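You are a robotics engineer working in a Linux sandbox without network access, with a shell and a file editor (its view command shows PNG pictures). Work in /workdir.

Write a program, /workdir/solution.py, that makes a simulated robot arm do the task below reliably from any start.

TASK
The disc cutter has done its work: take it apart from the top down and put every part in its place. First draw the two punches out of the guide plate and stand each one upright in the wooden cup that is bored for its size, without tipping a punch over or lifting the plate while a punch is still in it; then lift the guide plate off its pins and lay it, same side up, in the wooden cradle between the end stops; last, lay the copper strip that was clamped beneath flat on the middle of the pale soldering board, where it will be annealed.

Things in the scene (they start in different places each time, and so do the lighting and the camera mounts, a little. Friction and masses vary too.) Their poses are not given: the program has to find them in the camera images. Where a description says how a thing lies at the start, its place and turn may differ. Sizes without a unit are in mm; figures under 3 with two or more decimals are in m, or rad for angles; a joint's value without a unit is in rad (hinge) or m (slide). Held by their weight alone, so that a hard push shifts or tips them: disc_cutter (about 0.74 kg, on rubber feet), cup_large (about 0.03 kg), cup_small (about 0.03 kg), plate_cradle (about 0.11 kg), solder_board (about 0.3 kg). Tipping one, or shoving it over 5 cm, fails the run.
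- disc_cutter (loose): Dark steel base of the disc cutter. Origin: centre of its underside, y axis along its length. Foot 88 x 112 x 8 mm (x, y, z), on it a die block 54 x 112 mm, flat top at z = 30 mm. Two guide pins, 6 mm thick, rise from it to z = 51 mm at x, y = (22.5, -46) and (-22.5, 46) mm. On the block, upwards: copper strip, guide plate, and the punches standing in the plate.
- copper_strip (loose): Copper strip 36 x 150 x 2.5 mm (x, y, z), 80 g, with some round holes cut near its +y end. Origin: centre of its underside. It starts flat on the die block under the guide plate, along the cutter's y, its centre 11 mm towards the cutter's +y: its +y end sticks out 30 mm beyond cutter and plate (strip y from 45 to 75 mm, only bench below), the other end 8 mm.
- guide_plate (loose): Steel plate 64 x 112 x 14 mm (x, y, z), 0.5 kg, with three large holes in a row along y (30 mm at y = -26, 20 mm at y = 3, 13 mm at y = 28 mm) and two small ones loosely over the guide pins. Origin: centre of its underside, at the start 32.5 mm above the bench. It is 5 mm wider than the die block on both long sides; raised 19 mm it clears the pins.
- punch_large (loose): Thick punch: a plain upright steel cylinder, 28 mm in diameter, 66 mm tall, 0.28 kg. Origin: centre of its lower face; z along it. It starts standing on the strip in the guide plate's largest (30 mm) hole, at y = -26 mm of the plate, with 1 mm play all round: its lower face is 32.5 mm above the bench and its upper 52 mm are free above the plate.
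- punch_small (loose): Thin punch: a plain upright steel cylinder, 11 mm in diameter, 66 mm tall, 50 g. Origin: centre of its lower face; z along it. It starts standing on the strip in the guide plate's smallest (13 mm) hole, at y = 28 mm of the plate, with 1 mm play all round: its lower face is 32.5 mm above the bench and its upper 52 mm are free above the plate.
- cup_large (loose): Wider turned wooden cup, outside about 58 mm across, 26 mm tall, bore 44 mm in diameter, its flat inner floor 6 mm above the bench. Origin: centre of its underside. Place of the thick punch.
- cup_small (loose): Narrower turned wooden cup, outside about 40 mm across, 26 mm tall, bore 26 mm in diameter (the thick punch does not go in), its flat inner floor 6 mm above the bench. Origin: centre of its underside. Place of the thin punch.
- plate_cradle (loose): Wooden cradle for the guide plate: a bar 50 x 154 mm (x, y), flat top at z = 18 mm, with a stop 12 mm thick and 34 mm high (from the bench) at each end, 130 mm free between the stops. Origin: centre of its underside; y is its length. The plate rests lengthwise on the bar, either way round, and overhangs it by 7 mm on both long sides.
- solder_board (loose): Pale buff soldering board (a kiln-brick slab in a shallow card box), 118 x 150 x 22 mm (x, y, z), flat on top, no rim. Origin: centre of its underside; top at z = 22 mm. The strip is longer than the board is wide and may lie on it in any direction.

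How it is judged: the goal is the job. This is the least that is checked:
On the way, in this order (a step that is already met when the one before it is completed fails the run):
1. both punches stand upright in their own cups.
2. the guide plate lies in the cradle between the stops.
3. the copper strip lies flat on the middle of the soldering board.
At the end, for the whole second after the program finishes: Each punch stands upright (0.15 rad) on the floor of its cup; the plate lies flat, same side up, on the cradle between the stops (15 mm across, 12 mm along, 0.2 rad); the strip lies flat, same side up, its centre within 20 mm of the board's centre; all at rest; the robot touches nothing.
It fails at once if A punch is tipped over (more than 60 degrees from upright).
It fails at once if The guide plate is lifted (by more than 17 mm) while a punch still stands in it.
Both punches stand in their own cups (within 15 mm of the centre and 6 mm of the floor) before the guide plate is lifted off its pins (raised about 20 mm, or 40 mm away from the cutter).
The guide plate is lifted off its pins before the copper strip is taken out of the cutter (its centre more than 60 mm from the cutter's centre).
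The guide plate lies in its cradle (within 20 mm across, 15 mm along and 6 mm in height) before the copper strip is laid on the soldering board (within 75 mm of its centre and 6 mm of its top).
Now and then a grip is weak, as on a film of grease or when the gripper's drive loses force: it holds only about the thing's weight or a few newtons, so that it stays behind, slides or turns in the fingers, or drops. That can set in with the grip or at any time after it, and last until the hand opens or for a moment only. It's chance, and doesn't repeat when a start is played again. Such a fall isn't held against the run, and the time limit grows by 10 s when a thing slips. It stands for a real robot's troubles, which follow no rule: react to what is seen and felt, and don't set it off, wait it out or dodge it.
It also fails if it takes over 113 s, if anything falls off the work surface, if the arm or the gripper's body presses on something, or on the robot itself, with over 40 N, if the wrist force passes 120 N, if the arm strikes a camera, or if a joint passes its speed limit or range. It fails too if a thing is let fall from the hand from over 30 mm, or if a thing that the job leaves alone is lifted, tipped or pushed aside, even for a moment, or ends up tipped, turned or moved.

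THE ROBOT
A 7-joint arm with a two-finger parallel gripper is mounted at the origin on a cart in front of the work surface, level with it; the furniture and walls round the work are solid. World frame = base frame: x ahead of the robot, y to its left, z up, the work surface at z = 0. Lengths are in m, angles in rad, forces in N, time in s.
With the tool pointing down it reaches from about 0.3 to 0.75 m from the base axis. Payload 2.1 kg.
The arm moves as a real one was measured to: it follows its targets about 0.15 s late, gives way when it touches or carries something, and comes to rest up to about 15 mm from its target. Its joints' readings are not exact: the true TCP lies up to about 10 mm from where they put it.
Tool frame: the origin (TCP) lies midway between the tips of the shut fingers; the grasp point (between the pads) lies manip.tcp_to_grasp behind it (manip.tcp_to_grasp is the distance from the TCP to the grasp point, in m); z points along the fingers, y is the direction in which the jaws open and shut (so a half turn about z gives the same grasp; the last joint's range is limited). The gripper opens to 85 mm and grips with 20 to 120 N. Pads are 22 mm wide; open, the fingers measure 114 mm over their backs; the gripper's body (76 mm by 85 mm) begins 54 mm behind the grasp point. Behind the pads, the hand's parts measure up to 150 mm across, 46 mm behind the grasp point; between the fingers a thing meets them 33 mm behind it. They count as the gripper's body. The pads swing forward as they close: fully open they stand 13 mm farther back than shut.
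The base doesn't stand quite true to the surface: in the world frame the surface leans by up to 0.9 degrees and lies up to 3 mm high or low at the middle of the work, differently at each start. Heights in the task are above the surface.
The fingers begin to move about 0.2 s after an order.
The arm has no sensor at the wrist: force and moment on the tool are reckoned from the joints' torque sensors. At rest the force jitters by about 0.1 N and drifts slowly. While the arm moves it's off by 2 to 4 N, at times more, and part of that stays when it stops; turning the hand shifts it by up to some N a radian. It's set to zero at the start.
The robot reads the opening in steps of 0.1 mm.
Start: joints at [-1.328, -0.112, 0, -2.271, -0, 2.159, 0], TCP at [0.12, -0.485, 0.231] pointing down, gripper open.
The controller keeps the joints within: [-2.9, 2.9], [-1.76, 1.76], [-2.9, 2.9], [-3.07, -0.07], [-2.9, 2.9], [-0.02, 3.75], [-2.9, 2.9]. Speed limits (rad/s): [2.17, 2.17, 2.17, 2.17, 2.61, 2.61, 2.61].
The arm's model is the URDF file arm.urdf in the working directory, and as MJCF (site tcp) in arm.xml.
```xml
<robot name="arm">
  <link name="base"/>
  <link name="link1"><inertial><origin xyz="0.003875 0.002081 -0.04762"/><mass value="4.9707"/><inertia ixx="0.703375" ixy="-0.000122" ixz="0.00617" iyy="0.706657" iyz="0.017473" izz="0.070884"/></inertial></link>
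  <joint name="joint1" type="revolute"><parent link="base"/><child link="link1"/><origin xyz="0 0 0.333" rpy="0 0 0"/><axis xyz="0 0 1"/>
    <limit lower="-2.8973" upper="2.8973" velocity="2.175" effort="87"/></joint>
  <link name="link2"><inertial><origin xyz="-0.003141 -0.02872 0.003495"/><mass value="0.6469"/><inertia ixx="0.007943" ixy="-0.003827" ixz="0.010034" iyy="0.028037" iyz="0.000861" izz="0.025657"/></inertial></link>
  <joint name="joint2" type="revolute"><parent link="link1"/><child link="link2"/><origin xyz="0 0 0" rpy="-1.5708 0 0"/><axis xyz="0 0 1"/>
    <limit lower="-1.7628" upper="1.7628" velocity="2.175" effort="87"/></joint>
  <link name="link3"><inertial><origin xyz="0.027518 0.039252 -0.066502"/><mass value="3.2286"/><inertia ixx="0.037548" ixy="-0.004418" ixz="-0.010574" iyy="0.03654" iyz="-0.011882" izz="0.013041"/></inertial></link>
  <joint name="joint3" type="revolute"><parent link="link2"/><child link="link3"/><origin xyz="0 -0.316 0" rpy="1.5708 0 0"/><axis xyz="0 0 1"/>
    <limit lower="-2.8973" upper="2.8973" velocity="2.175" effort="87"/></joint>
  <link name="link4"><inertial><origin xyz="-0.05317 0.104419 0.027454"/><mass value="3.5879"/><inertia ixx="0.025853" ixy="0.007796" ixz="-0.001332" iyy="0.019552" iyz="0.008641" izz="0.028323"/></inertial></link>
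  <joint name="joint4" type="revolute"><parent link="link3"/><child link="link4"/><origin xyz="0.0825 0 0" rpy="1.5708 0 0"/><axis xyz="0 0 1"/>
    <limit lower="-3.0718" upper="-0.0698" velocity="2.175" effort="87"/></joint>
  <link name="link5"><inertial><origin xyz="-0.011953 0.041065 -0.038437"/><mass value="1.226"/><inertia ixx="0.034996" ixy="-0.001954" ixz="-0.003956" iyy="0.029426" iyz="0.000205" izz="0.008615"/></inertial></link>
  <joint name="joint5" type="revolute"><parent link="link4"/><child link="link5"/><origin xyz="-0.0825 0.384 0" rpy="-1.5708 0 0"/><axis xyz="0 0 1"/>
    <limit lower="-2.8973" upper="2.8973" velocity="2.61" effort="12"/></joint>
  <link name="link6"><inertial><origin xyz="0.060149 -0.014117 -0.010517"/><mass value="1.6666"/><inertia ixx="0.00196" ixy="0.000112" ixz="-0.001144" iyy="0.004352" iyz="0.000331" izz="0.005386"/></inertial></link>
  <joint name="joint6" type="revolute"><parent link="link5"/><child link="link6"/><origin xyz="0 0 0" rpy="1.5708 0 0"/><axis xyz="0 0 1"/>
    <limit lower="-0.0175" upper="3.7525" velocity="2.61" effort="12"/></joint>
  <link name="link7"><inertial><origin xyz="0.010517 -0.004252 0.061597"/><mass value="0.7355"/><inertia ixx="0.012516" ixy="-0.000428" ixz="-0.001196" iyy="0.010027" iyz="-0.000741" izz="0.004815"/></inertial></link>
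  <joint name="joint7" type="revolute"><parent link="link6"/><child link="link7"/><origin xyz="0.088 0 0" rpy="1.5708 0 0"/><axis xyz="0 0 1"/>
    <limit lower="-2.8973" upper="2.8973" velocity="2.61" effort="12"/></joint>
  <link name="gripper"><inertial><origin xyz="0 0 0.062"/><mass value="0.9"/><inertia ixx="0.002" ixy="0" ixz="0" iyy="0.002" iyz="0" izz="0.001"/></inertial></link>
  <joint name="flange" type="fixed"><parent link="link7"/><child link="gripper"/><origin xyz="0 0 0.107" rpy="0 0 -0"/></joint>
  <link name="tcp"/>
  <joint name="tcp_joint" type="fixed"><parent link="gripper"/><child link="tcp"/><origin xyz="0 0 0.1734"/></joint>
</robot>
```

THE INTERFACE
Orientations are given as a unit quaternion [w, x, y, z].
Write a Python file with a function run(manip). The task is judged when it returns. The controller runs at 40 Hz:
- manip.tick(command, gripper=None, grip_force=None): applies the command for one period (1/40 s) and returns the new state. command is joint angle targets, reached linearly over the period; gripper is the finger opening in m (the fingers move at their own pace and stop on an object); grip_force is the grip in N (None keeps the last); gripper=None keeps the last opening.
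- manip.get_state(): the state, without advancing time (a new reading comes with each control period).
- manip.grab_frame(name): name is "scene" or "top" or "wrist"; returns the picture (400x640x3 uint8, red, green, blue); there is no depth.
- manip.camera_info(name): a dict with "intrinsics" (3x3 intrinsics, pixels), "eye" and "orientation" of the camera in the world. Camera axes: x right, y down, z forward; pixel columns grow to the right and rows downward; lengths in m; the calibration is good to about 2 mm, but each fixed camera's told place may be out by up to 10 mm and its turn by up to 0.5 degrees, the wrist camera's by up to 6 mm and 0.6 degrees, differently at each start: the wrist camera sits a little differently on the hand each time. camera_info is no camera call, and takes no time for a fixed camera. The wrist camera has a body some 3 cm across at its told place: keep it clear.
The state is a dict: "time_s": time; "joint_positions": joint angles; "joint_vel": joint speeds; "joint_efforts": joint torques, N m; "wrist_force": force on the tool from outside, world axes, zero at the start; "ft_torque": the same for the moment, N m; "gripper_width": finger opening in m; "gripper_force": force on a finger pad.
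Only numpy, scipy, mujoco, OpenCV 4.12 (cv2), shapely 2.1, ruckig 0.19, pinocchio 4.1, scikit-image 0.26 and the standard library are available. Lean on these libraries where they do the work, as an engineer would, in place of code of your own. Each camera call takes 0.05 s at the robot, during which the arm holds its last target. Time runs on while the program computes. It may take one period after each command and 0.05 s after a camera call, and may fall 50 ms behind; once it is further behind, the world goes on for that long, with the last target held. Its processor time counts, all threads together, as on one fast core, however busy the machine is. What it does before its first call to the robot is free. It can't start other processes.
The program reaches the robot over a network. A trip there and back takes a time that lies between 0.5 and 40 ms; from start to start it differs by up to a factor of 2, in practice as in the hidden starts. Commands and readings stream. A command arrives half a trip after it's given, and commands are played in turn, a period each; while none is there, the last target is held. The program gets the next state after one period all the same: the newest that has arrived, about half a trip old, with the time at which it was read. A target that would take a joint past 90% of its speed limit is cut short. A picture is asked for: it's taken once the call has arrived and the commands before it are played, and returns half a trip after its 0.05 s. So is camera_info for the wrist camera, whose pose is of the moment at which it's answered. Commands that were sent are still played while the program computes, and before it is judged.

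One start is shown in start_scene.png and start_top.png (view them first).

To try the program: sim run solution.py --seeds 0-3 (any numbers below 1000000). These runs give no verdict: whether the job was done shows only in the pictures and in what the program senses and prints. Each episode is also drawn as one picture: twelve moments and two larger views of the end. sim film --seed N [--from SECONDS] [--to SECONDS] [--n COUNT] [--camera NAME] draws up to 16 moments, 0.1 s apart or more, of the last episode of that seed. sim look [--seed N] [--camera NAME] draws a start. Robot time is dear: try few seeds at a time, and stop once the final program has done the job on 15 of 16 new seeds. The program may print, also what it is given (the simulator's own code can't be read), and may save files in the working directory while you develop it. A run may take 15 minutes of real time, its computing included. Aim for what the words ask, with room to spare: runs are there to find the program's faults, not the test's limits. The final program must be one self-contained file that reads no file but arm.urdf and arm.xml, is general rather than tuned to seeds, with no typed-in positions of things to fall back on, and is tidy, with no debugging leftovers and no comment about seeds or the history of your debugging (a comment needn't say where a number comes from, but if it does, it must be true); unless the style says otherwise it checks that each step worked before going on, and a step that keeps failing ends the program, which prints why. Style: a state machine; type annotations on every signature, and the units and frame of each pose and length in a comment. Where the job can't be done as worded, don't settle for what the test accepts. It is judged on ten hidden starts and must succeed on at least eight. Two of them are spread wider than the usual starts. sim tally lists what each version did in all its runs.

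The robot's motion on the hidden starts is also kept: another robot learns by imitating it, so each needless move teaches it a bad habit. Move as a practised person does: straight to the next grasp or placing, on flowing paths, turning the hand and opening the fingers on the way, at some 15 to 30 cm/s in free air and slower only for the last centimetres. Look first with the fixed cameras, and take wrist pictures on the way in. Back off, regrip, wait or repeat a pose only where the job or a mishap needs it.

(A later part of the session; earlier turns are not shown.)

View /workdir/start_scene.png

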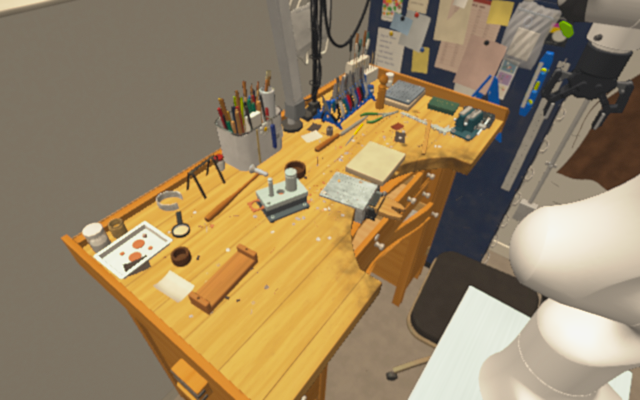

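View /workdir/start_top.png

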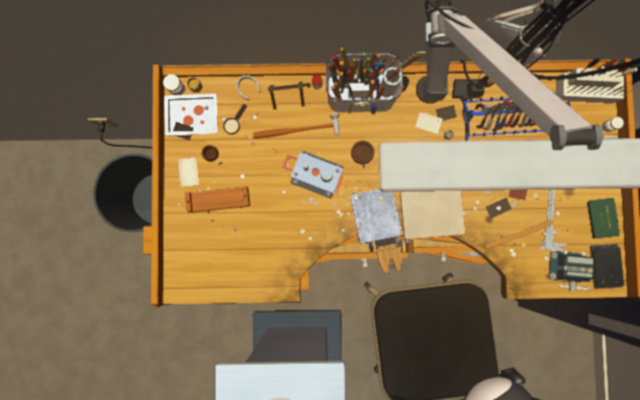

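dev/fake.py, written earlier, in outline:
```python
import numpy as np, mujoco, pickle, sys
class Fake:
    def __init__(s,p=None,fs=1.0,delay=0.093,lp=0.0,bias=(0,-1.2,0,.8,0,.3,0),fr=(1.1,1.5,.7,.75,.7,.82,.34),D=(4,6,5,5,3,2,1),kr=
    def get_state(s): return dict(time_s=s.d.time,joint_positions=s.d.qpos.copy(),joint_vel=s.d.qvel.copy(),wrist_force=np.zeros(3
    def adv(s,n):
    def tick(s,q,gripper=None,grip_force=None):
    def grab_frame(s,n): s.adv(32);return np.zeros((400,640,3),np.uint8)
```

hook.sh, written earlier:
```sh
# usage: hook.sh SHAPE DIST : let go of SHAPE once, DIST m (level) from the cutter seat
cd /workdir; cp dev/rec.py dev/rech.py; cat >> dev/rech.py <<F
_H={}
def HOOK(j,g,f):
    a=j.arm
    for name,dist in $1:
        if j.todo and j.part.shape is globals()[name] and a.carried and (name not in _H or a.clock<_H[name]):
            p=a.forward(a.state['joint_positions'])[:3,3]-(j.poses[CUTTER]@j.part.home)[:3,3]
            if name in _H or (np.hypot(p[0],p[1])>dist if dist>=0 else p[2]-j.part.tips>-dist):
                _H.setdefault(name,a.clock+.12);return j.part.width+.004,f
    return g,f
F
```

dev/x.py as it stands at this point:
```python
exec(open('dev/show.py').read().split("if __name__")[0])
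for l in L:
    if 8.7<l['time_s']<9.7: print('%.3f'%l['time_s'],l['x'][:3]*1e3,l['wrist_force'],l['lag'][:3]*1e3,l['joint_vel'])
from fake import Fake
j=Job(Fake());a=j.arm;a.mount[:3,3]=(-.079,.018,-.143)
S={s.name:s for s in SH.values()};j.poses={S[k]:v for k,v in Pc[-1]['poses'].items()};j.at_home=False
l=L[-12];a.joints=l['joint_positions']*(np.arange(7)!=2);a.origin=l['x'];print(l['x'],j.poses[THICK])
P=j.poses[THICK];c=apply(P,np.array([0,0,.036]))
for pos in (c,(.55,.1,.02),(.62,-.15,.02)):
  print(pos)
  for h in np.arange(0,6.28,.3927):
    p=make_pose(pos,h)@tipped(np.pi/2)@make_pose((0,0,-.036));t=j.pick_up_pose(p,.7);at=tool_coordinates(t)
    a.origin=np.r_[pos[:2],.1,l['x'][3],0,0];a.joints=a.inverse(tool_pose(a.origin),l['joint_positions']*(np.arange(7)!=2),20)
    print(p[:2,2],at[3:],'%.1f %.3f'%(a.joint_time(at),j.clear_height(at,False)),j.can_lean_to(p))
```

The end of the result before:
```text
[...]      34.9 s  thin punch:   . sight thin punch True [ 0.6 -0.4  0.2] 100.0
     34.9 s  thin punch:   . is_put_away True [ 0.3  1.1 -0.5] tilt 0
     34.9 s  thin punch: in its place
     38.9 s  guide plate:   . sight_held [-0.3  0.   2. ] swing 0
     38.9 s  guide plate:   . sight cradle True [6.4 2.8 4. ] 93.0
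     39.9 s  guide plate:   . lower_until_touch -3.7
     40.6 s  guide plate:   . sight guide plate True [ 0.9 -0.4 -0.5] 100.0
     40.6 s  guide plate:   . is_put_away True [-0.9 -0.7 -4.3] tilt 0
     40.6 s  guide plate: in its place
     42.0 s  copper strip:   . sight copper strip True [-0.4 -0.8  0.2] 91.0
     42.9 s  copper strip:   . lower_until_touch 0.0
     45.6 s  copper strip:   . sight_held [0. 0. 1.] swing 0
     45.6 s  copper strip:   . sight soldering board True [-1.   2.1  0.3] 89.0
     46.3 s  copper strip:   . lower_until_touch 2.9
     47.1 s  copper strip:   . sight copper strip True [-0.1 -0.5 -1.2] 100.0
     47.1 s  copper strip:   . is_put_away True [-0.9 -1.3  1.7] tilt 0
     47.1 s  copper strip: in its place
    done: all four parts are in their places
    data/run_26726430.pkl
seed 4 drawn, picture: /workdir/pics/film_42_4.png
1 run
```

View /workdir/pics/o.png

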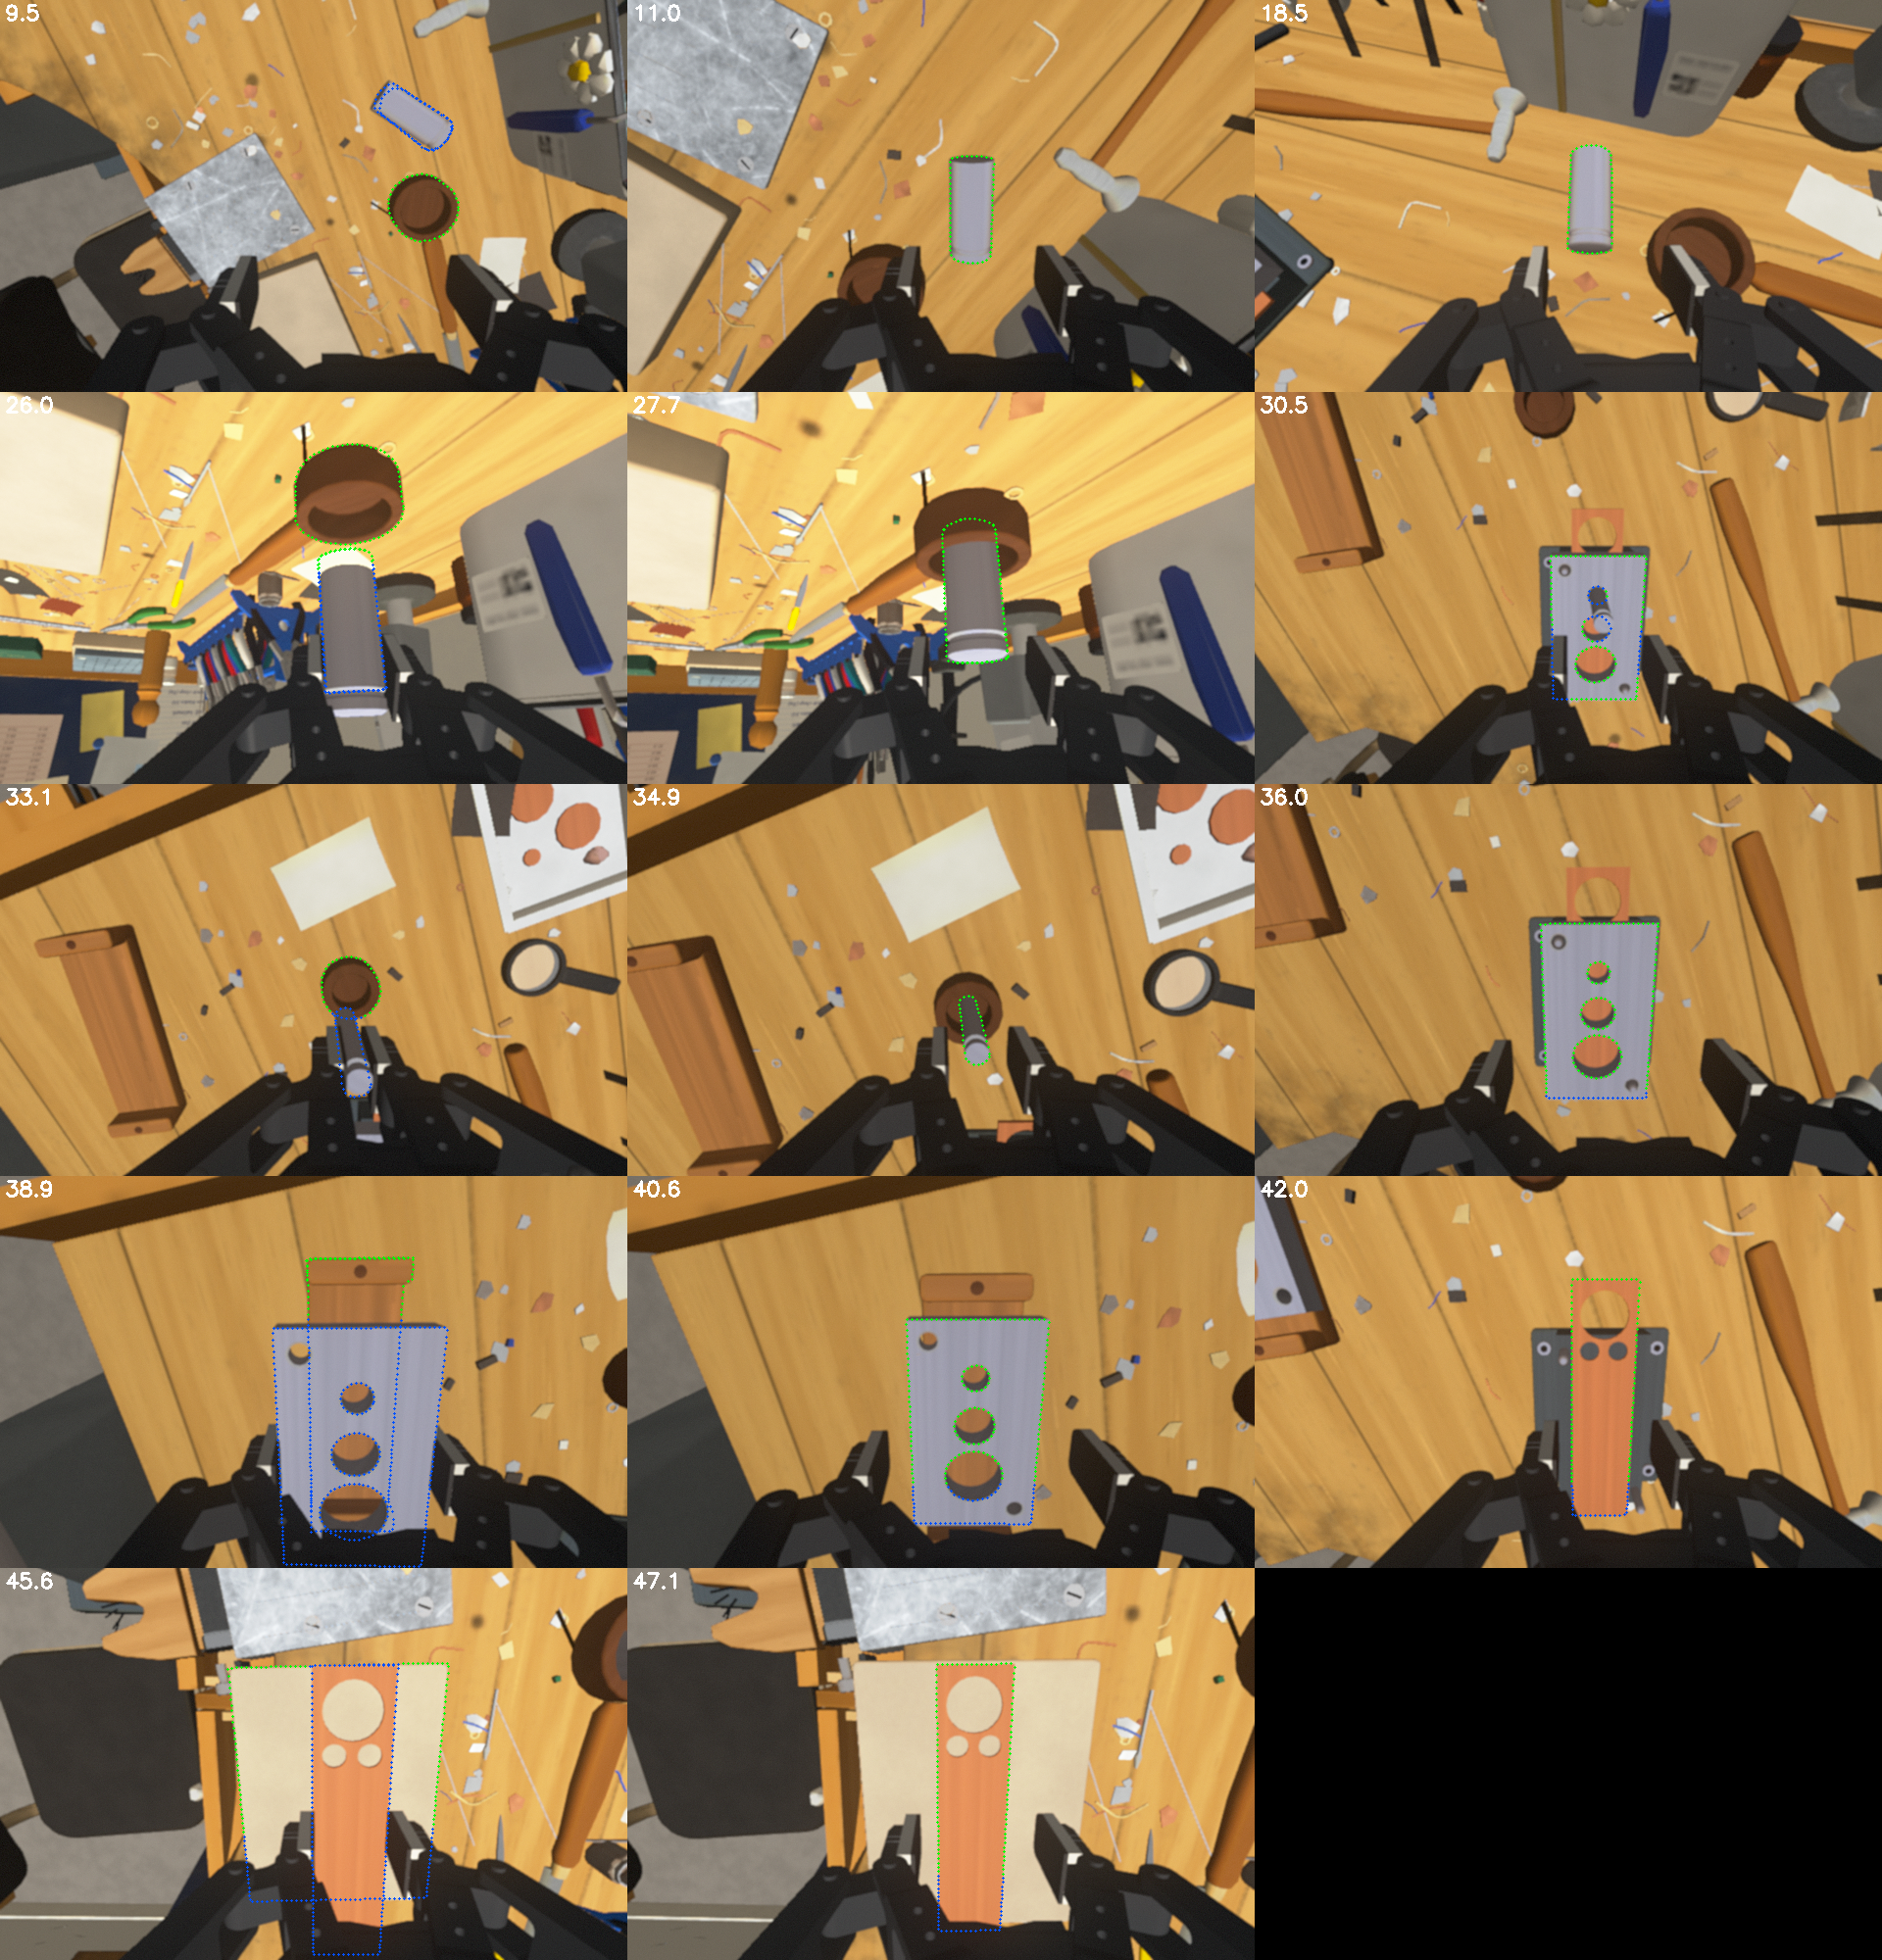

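```bash
cd /workdir; sh dev/hook.sh "[('THIN',0.07),('PLATE',0.08),('STRIP',0.12)]"; sim run dev/rech.py --seeds 13-15 | grep -v sight_held
```

```text
seed 13: ran (20.96 s, 0.54 s of it while the program computed)
  peaks (forces smoothed over 0.04 s; joint_speed as a share of its limit): {'wrist_N': 8.84, 'joint_speed': 0.46}
  printed:
      6.5 s  thick punch:   . sight wide cup True [ 5.  -3.8  0.3] 97.0
      7.5 s  thick punch:   . lower_until_touch 2.5
      8.2 s  thick punch:   . sight thick punch True [ 0.6 -1.2 -1.2] 100.0
      8.2 s  thick punch:   . is_put_away True [ 0.7 -1.3  1.3] tilt 0
      8.2 s  thick punch: in its place
     12.1 s  thin punch: slipped out of the fingers
     13.1 s  thin punch:   . sight narrow cup True [ 9.  -6.3 -3.1] 100.0
     13.1 s  thin punch:   . is_put_away False [-33.9 106.4  -1. ] tilt 91
     19.6 s  thin punch:   . sight thin punch True [-2.1  4.3 -3.8] 95.0
    giving up: thin punch: out of the arm's reach
    data/run_26770660.pkl
seed 14: ran (21.26 s, 0.67 s of it while the program computed)
  peaks (forces smoothed over 0.04 s; joint_speed as a share of its limit): {'wrist_N': 64.13, 'joint_speed': 0.44}
  printed:
      6.6 s  thick punch:   . sight wide cup True [ 9.9 -3.8 -1.7] 98.0
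      7.6 s  thick punch:   . lower_until_touch 1.5
      8.4 s  thick punch:   . sight thick punch True [ 0.3 -1.1 -1.9] 100.0
      8.4 s  thick punch:   . is_put_away True [-0.3 -1.2 -0.4] tilt 0
      8.4 s  thick punch: in its place
     12.2 s  thin punch:   . sight narrow cup True [ 1.8 -5.8 -0.6] 96.0
     12.2 s  thin punch:   . lower_until_touch 22.3
     12.2 s  thin punch: slipped out of the fingers
     13.4 s  thin punch:   . sight narrow cup True [-0.9 -2.6 -1.3] 100.0
     13.4 s  thin punch:   . is_put_away False [ 55.1 -26.   -7.9] tilt 87
     19.9 s  thin punch:   . sight thin punch True [-7.7  9.1 -1.7] 100.0
    giving up: thin punch: out of the arm's reach
    data/run_26773066.pkl
seed 15: ran (62.18 s, 1.1 s of it while the program computed)
  peaks (forces smoothed over 0.04 s; joint_speed as a share of its limit): {'wrist_N': 21.21, 'joint_speed': 0.62}
  printed:
      6.6 s  thick punch:   . sight wide cup True [ 8.5 -1.2 -0.2] 85.0
      7.6 s  thick punch:   . lower_until_touch -0.9
      8.4 s  thick punch:   . sight thick punch True [0.7 0.3 3.5] 99.0
      8.4 s  thick punch:   . is_put_away True [0.4 0.7 2.6] tilt 0
      8.4 s  thick punch: in its place
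     12.1 s  thin punch: slipped out of the fingers
     13.1 s  thin punch:   . sight narrow cup True [ 7.1 -9.8 -2.8] 100.0
     13.1 s  thin punch:   . is_put_away False [-29.1  81.6  -3.5] tilt 92
     17.2 s  thin punch:   . sight thin punch True [-2.   5.2 -4.9] 92.0
     17.5 s  thin punch:   . lower_until_touch 69.9
     17.9 s  thin punch: the fingers met something on the way down
     18.2 s  thin punch:   . sight thin punch True [ 0.  -0.3 -0.3] 97.0
     18.5 s  thin punch:   . lower_until_touch 54.3
     18.7 s  thin punch: the fingers met something on the way down
     19.0 s  thin punch:   . sight thin punch False [0. 0. 0.] 9.0
     19.0 s  thin punch: not where it was thought to be
     22.6 s  thin punch:   . sight narrow cup True [  5.5 -31.1  -3.1] 94.0
     22.6 s  thin punch:   . is_put_away False [ -5.8 120.1  -0.9] tilt 89
     25.3 s  thin punch:   . sight thin punch True [-2.5  7.7 -1.6] 97.0
     26.5 s  thin punch:   . lower_until_touch 3.5
     32.0 s  thin punch:   . sight narrow cup True [-0.6  6.4  2.3] 80.0
     33.8 s  thin punch:   . lower_until_touch -9.9
     34.6 s  thin punch:   . sight thin punch True [ 5.6 -7.3 -1.9] 65.0
     34.6 s  thin punch:   . is_put_away True [  4.7  -5.1 -12. ] tilt 0
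     34.6 s  thin punch: in its place
     37.6 s  guide plate: stayed behind
     39.8 s  guide plate: the grip is weak
     40.0 s  guide plate: stayed behind
     43.2 s  guide plate:   . sight cradle True [4.4 2.7 0. ] 92.0
     43.4 s  guide plate:   . lower_until_touch 38.4
     43.4 s  guide plate: slipped out of the fingers
     44.9 s  guide plate:   . sight cradle True [ 1.5 -3.5 -0.2] 97.0
     44.9 s  guide plate:   . is_put_away False [-16.4   2.3  -0.9] tilt 0
     45.7 s  guide plate:   . sight guide plate True [ 0.1  2.9 -1. ] 100.0
     47.8 s  guide plate:   . sight cradle True [-0.4  3.5  1.4] 96.0
     48.8 s  guide plate:   . lower_until_touch -3.0
     49.6 s  guide plate:   . sight guide plate True [ 0.2 -0.5  1.8] 100.0
     49.6 s  guide plate:   . is_put_away True [ 0.9 -0.9 -1.2] tilt 0
     49.6 s  guide plate: in its place
     50.6 s  copper strip:   . sight copper strip True [ 2.3 -1.7  0.2] 64.0
     51.5 s  copper strip:   . lower_until_touch 0.3
     53.5 s  copper strip: slipped out of the fingers
     54.9 s  copper strip:   . sight soldering board True [  5.7 -13.8  -3.1] 98.0
     54.9 s  copper strip:   . is_put_away False [  12.3 -224.1  -17.6] tilt 6
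     55.8 s  copper strip:   . sight copper strip True [ 4.2  3.8 -0.7] 100.0
     56.6 s  copper strip:   . lower_until_touch 2.4
     58.9 s  copper strip:   . sight soldering board True [-2.2  3.8 -4.1] 92.0
     59.7 s  copper strip:   . lower_until_touch 2.4
     60.4 s  copper strip:   . sight copper strip True [-0.1 -0.4  0.3] 100.0
     60.4 s  copper strip:   . is_put_away True [0.8 1.6 2.7] tilt 0
     60.4 s  copper strip: in its place
    done: all four parts are in their places
    data/run_26867928.pkl
seed 13 drawn, picture: /workdir/pics/film_45_13.png
seed 14 drawn, picture: /workdir/pics/film_45_14.png
seed 15 drawn, picture: /workdir/pics/film_45_15.png
3 run
```

```bash
cd /workdir; python dev/show.py 26770660 12 30; cp pics/o.png pics/s0.png;  python dev/show.py 26773066 12 30; cp pics/o.png pics/s1.png; cp pics/o2.png pics/s2.png; python dev/show.py 26867928 12 35;python -c "
import cv2,numpy as np
cv2.imwrite('pics/o.png',np.vstack([cv2.imread('pics/%s.png'%n) for n in ('s0','s1','o')]))"
```

View /workdir/pics/o.png

View /workdir/pics/o2.png

View /workdir/pics/film_45_14.png

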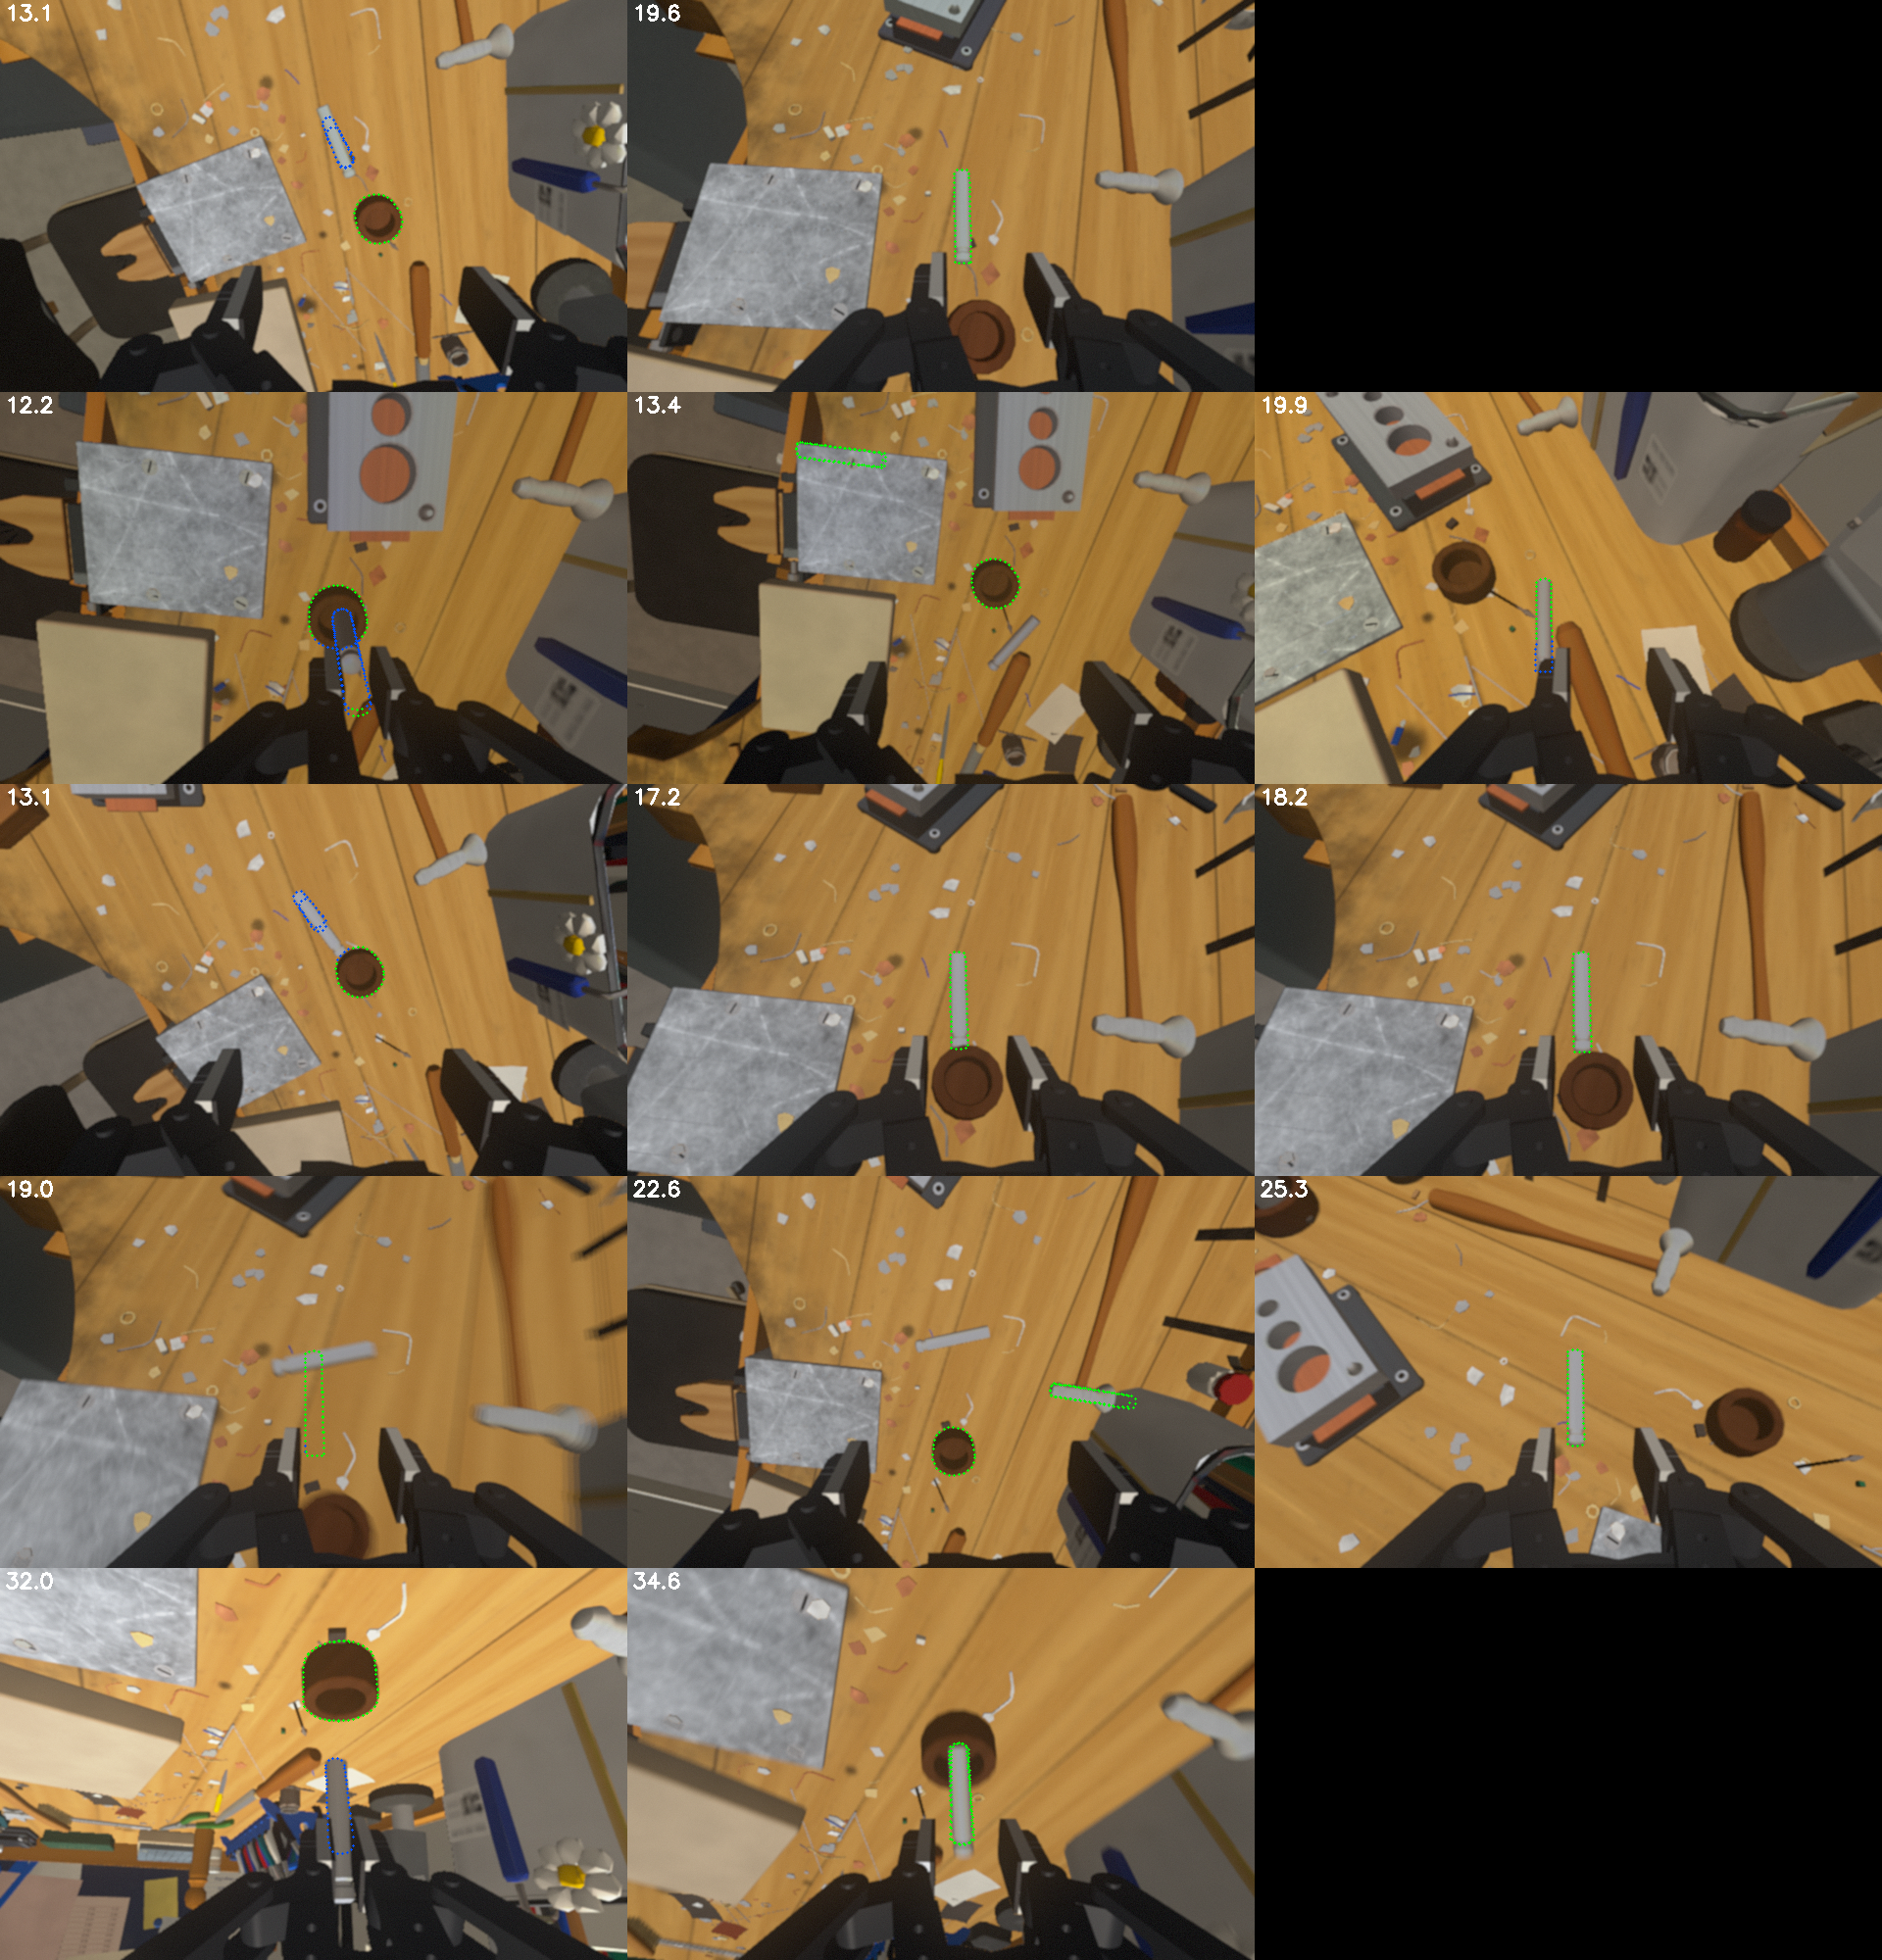

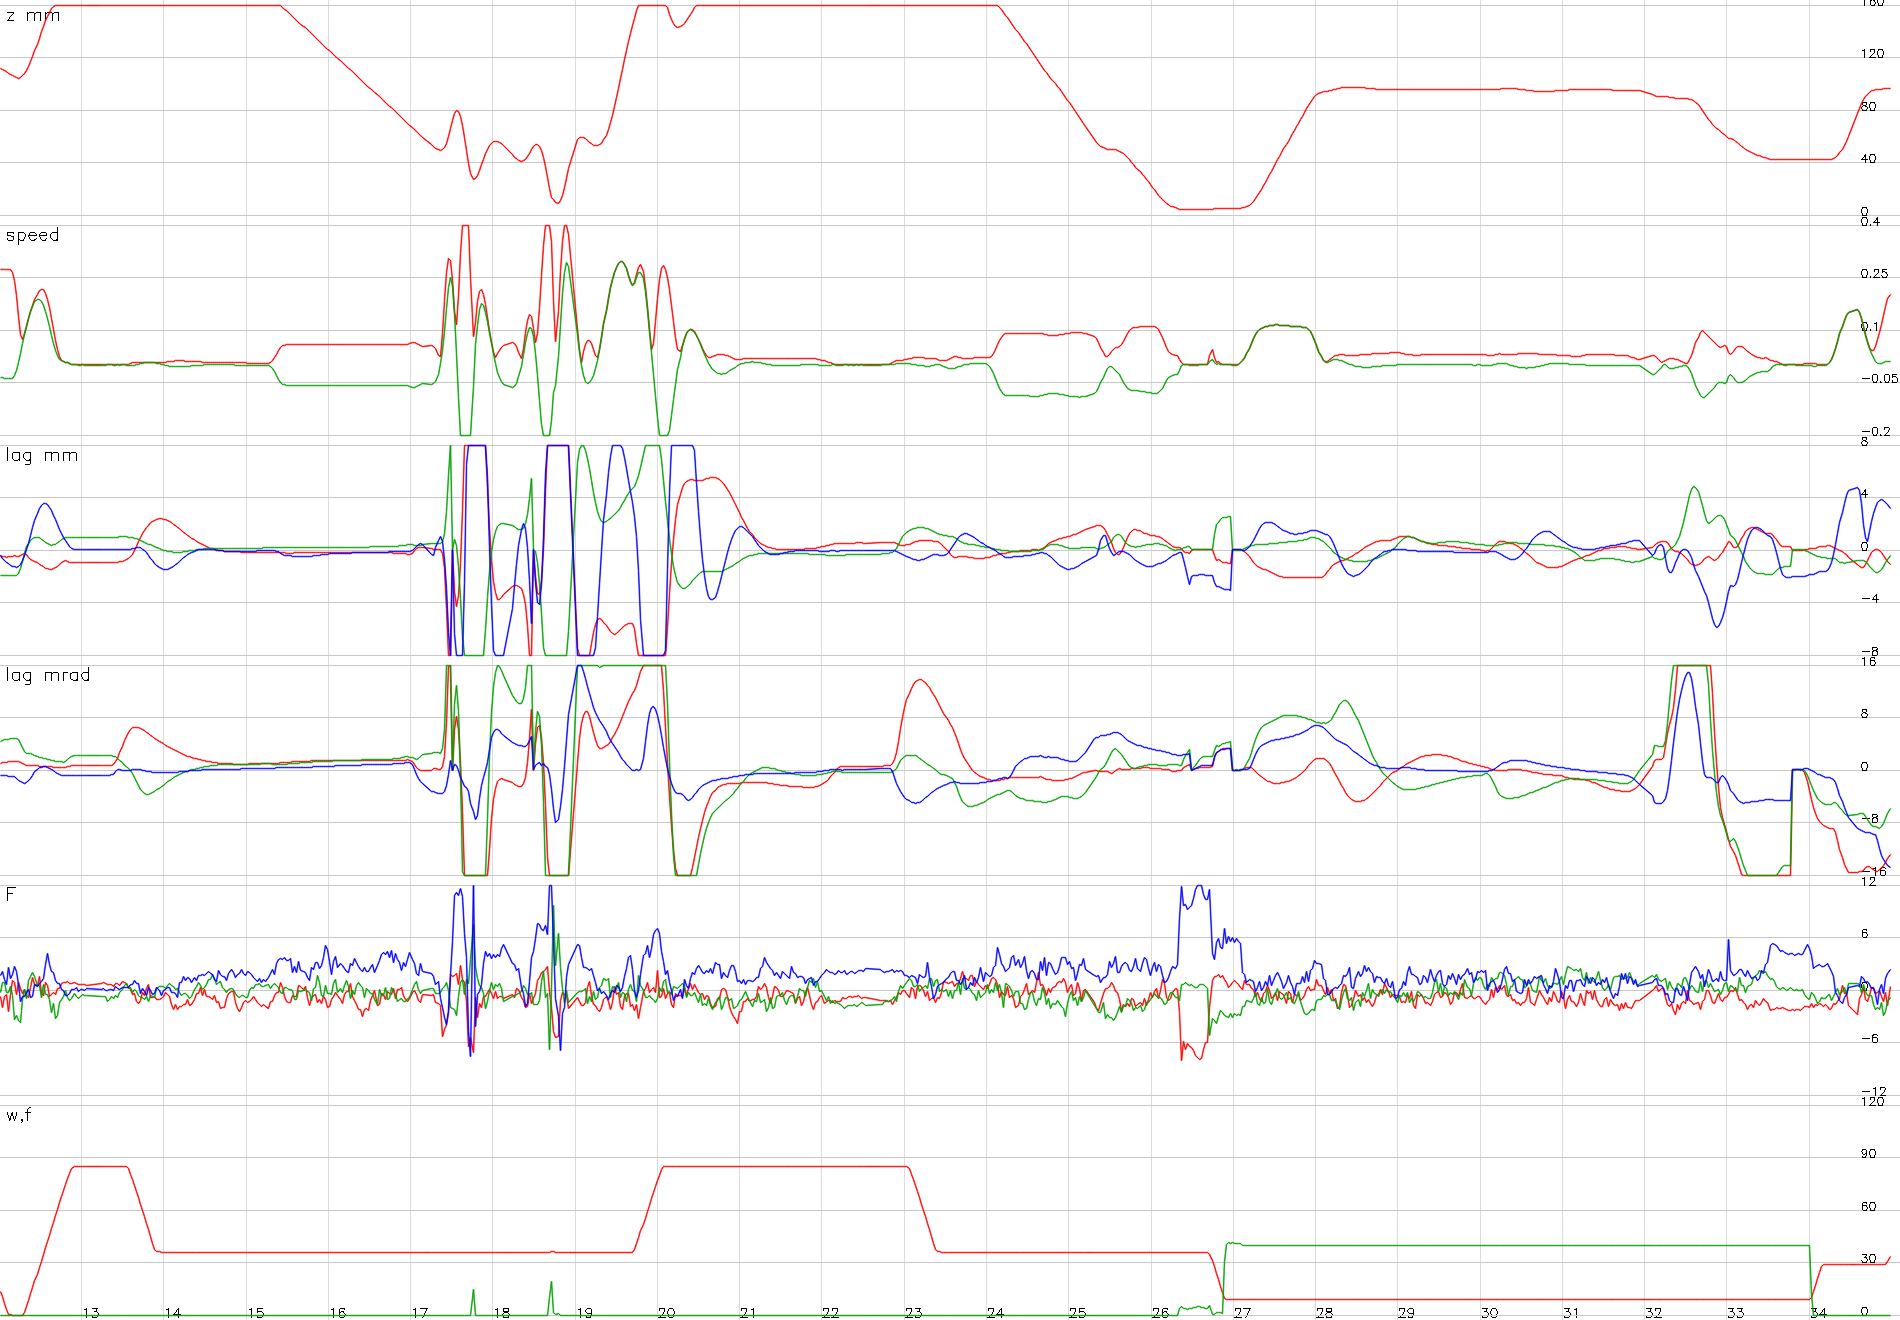

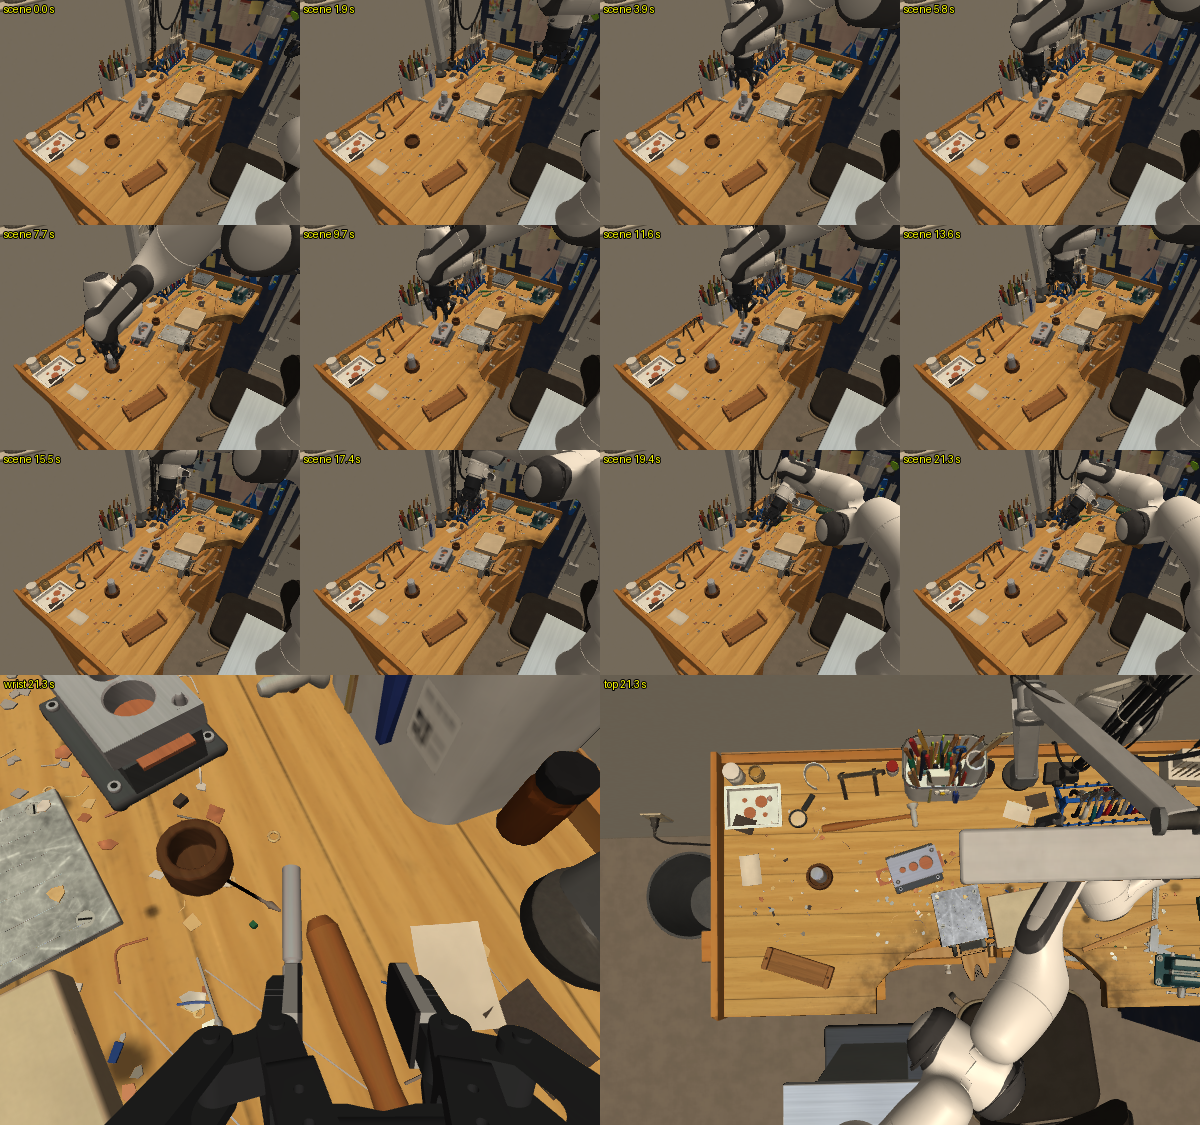

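```bash
cd /workdir; cat > dev/x.py <<'E'
exec(open('dev/show.py').read().split("if __name__")[0])
F=np.array([np.linalg.norm(l['wrist_force']) for l in L]);k=F.argmax()
for l in L[k-8:k+8]: print('%.3f'%l['time_s'],l['x'][:3]*1e3,l['wrist_force'],l['gripper_width'],l['joint_positions'])
from fake import Fake
a=Arm(Fake())
def sv(q):
    a.forward(q);J=a.jacobian()[:,[0,1,3,4,5,6]];J[3:]*=.3;return np.linalg.svd(J)[1][-1]
q0=np.array([0,.5,0,-1.8,0,2.3,0])
for r in (.4,.5,.6,.65,.7,.75,.78): q=a.inverse(tool_pose(np.array([r,0,.12,0,0,0])),q0,30);print(r,'%.3f'%sv(q),q)
for lean,z in ((.7,.02),(.87,.06)):
  for r in (.45,.55,.62,.68,.73):
    o=[]
    for h in np.arange(0,3.2,np.pi/8):
        q=q0
        for s in np.linspace(0,1,10): T=tool_pose(np.array([r,0,z,h*.0,0,0]));T=nudged(T,np.r_[0,0,0,lean*s*np.array([-np.sin(h),np.cos(h),0])]);q=a.inverse(T,q,5)
        o.append('%.3f'%sv(q) if abs(a.forward(q)-T).max()<.003 else '  -  ')
    print(lean,r,*o)
E
python dev/x.py 26773066; sim film --seed 15 --from 32.8 --to 36 --n 12 --camera scene
```

View /workdir/pics/film_45_15.png

```text
19.350 [ 653.9 -364.8   63.9] [2.4 1.1 1.9] 0.035952 [-0.7  1.4 -0.  -0.4  0.6  1.5  1.1]
19.375 [ 651.7 -362.6   62. ] [0.7 1.3 5.3] 0.035952 [-0.7  1.4  0.  -0.4  0.6  1.5  1.1]
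19.400 [ 648.7 -360.1   58.5] [ 4.7 -0.5  8.1] 0.035952 [-0.7  1.4  0.  -0.4  0.6  1.5  1.2]
19.425 [ 643.6 -357.4   52.5] [3.5 0.5 6.3] 0.035952 [-0.7  1.4  0.  -0.4  0.6  1.4  1.2]
19.450 [ 637.4 -353.6   44. ] [0.9 2.2 7.2] 0.035952 [-0.7  1.4  0.  -0.4  0.6  1.4  1.2]
19.475 [ 631.9 -351.4   33.5] [-1.4  1.8  2. ] 0.035952 [-0.7  1.5  0.  -0.3  0.6  1.4  1.2]
19.500 [ 628.6 -350.    21.9] [-3.6 -1.3 -3.5] 0.035952 [-0.7  1.5  0.  -0.3  0.6  1.4  1.2]
19.525 [ 626.8 -348.5    9.8] [-2.   1.6  1.5] 0.035952 [-0.7  1.5  0.  -0.3  0.6  1.4  1.2]
19.550 [ 629.9 -347.8    6.4] [-63.4 -27.   80.8] 0.035952 [-0.7  1.5  0.  -0.3  0.6  1.4  1.2]
19.575 [ 628.7 -349.3    9.6] [-6.1  2.1  3.9] 0.035952 [-0.8  1.5  0.  -0.3  0.6  1.4  1.1]
19.600 [ 629.8 -353.1    9.7] [-5.4  2.6 -1.9] 0.035952 [-0.8  1.5  0.  -0.3  0.7  1.4  1.1]
19.625 [ 631.7 -357.3    8.7] [-6.8  0.2 -1.3] 0.035952 [-0.8  1.5  0.  -0.3  0.7  1.4  1.1]
19.650 [ 634.7 -360.3    9.2] [-5.6  0.8 -4.9] 0.035952 [-0.8  1.5  0.  -0.3  0.7  1.5  1.1]
19.675 [ 639.8 -363.6   11.7] [-4.   1.7 -9. ] 0.035952 [-0.8  1.5  0.  -0.3  0.7  1.5  1.1]
19.700 [ 646.6 -367.2   16.7] [-2.8  1.1 -9.4] 0.035952 [-0.8  1.5  0.  -0.3  0.7  1.5  1.1]
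19.725 [ 654.  -370.5   24.2] [-1.5 -0.3 -7.3] 0.035952 [-0.8  1.5  0.  -0.3  0.7  1.5  1.1]
0.4 0.113 [-0.  -0.2  0.  -2.7 -0.   2.5  0. ]
0.5 0.124 [-0.   0.1  0.  -2.4 -0.   2.4  0. ]
0.6 0.122 [-0.   0.3  0.  -2.  -0.   2.3 -0. ]
0.65 0.111 [-0.   0.5  0.  -1.8 -0.   2.3 -0. ]
0.7 0.096 [-0.   0.6  0.  -1.6  0.   2.2 -0. ]
0.75 0.074 [ 0.   0.8  0.  -1.2 -0.   2.   0. ]
0.78 0.051 [ 0.   0.9  0.  -1.  -0.   1.9 -0. ]
0.7 0.45 0.115 0.118 0.124 0.131 0.127 0.105 0.084 0.074   -  
0.7 0.55 0.076 0.082 0.097 0.113 0.123 0.107 0.083 0.064   -  
0.7 0.62   -     -   0.060 0.091 0.112 0.108 0.082 0.057 0.074
0.7 0.68   -     -     -   0.057 0.096 0.106 0.082 0.053 0.058
0.7 0.73   -     -     -     -   0.072 0.100 0.083 0.051 0.043
0.87 0.45 0.106 0.110 0.120 0.132 0.138 0.126 0.102 0.088   -  
0.87 0.55 0.038 0.055 0.084 0.109 0.126 0.124 0.101 0.083   -  
0.87 0.62   -     -   0.002 0.081 0.112 0.121 0.099 0.076   -  
0.87 0.68   -     -     -   0.028 0.093 0.114 0.097 0.070   -  
0.87 0.73   -     -     -     -   0.066 0.105 0.095 0.065 0.072
picture: /workdir/pics/part_1_15.png
```

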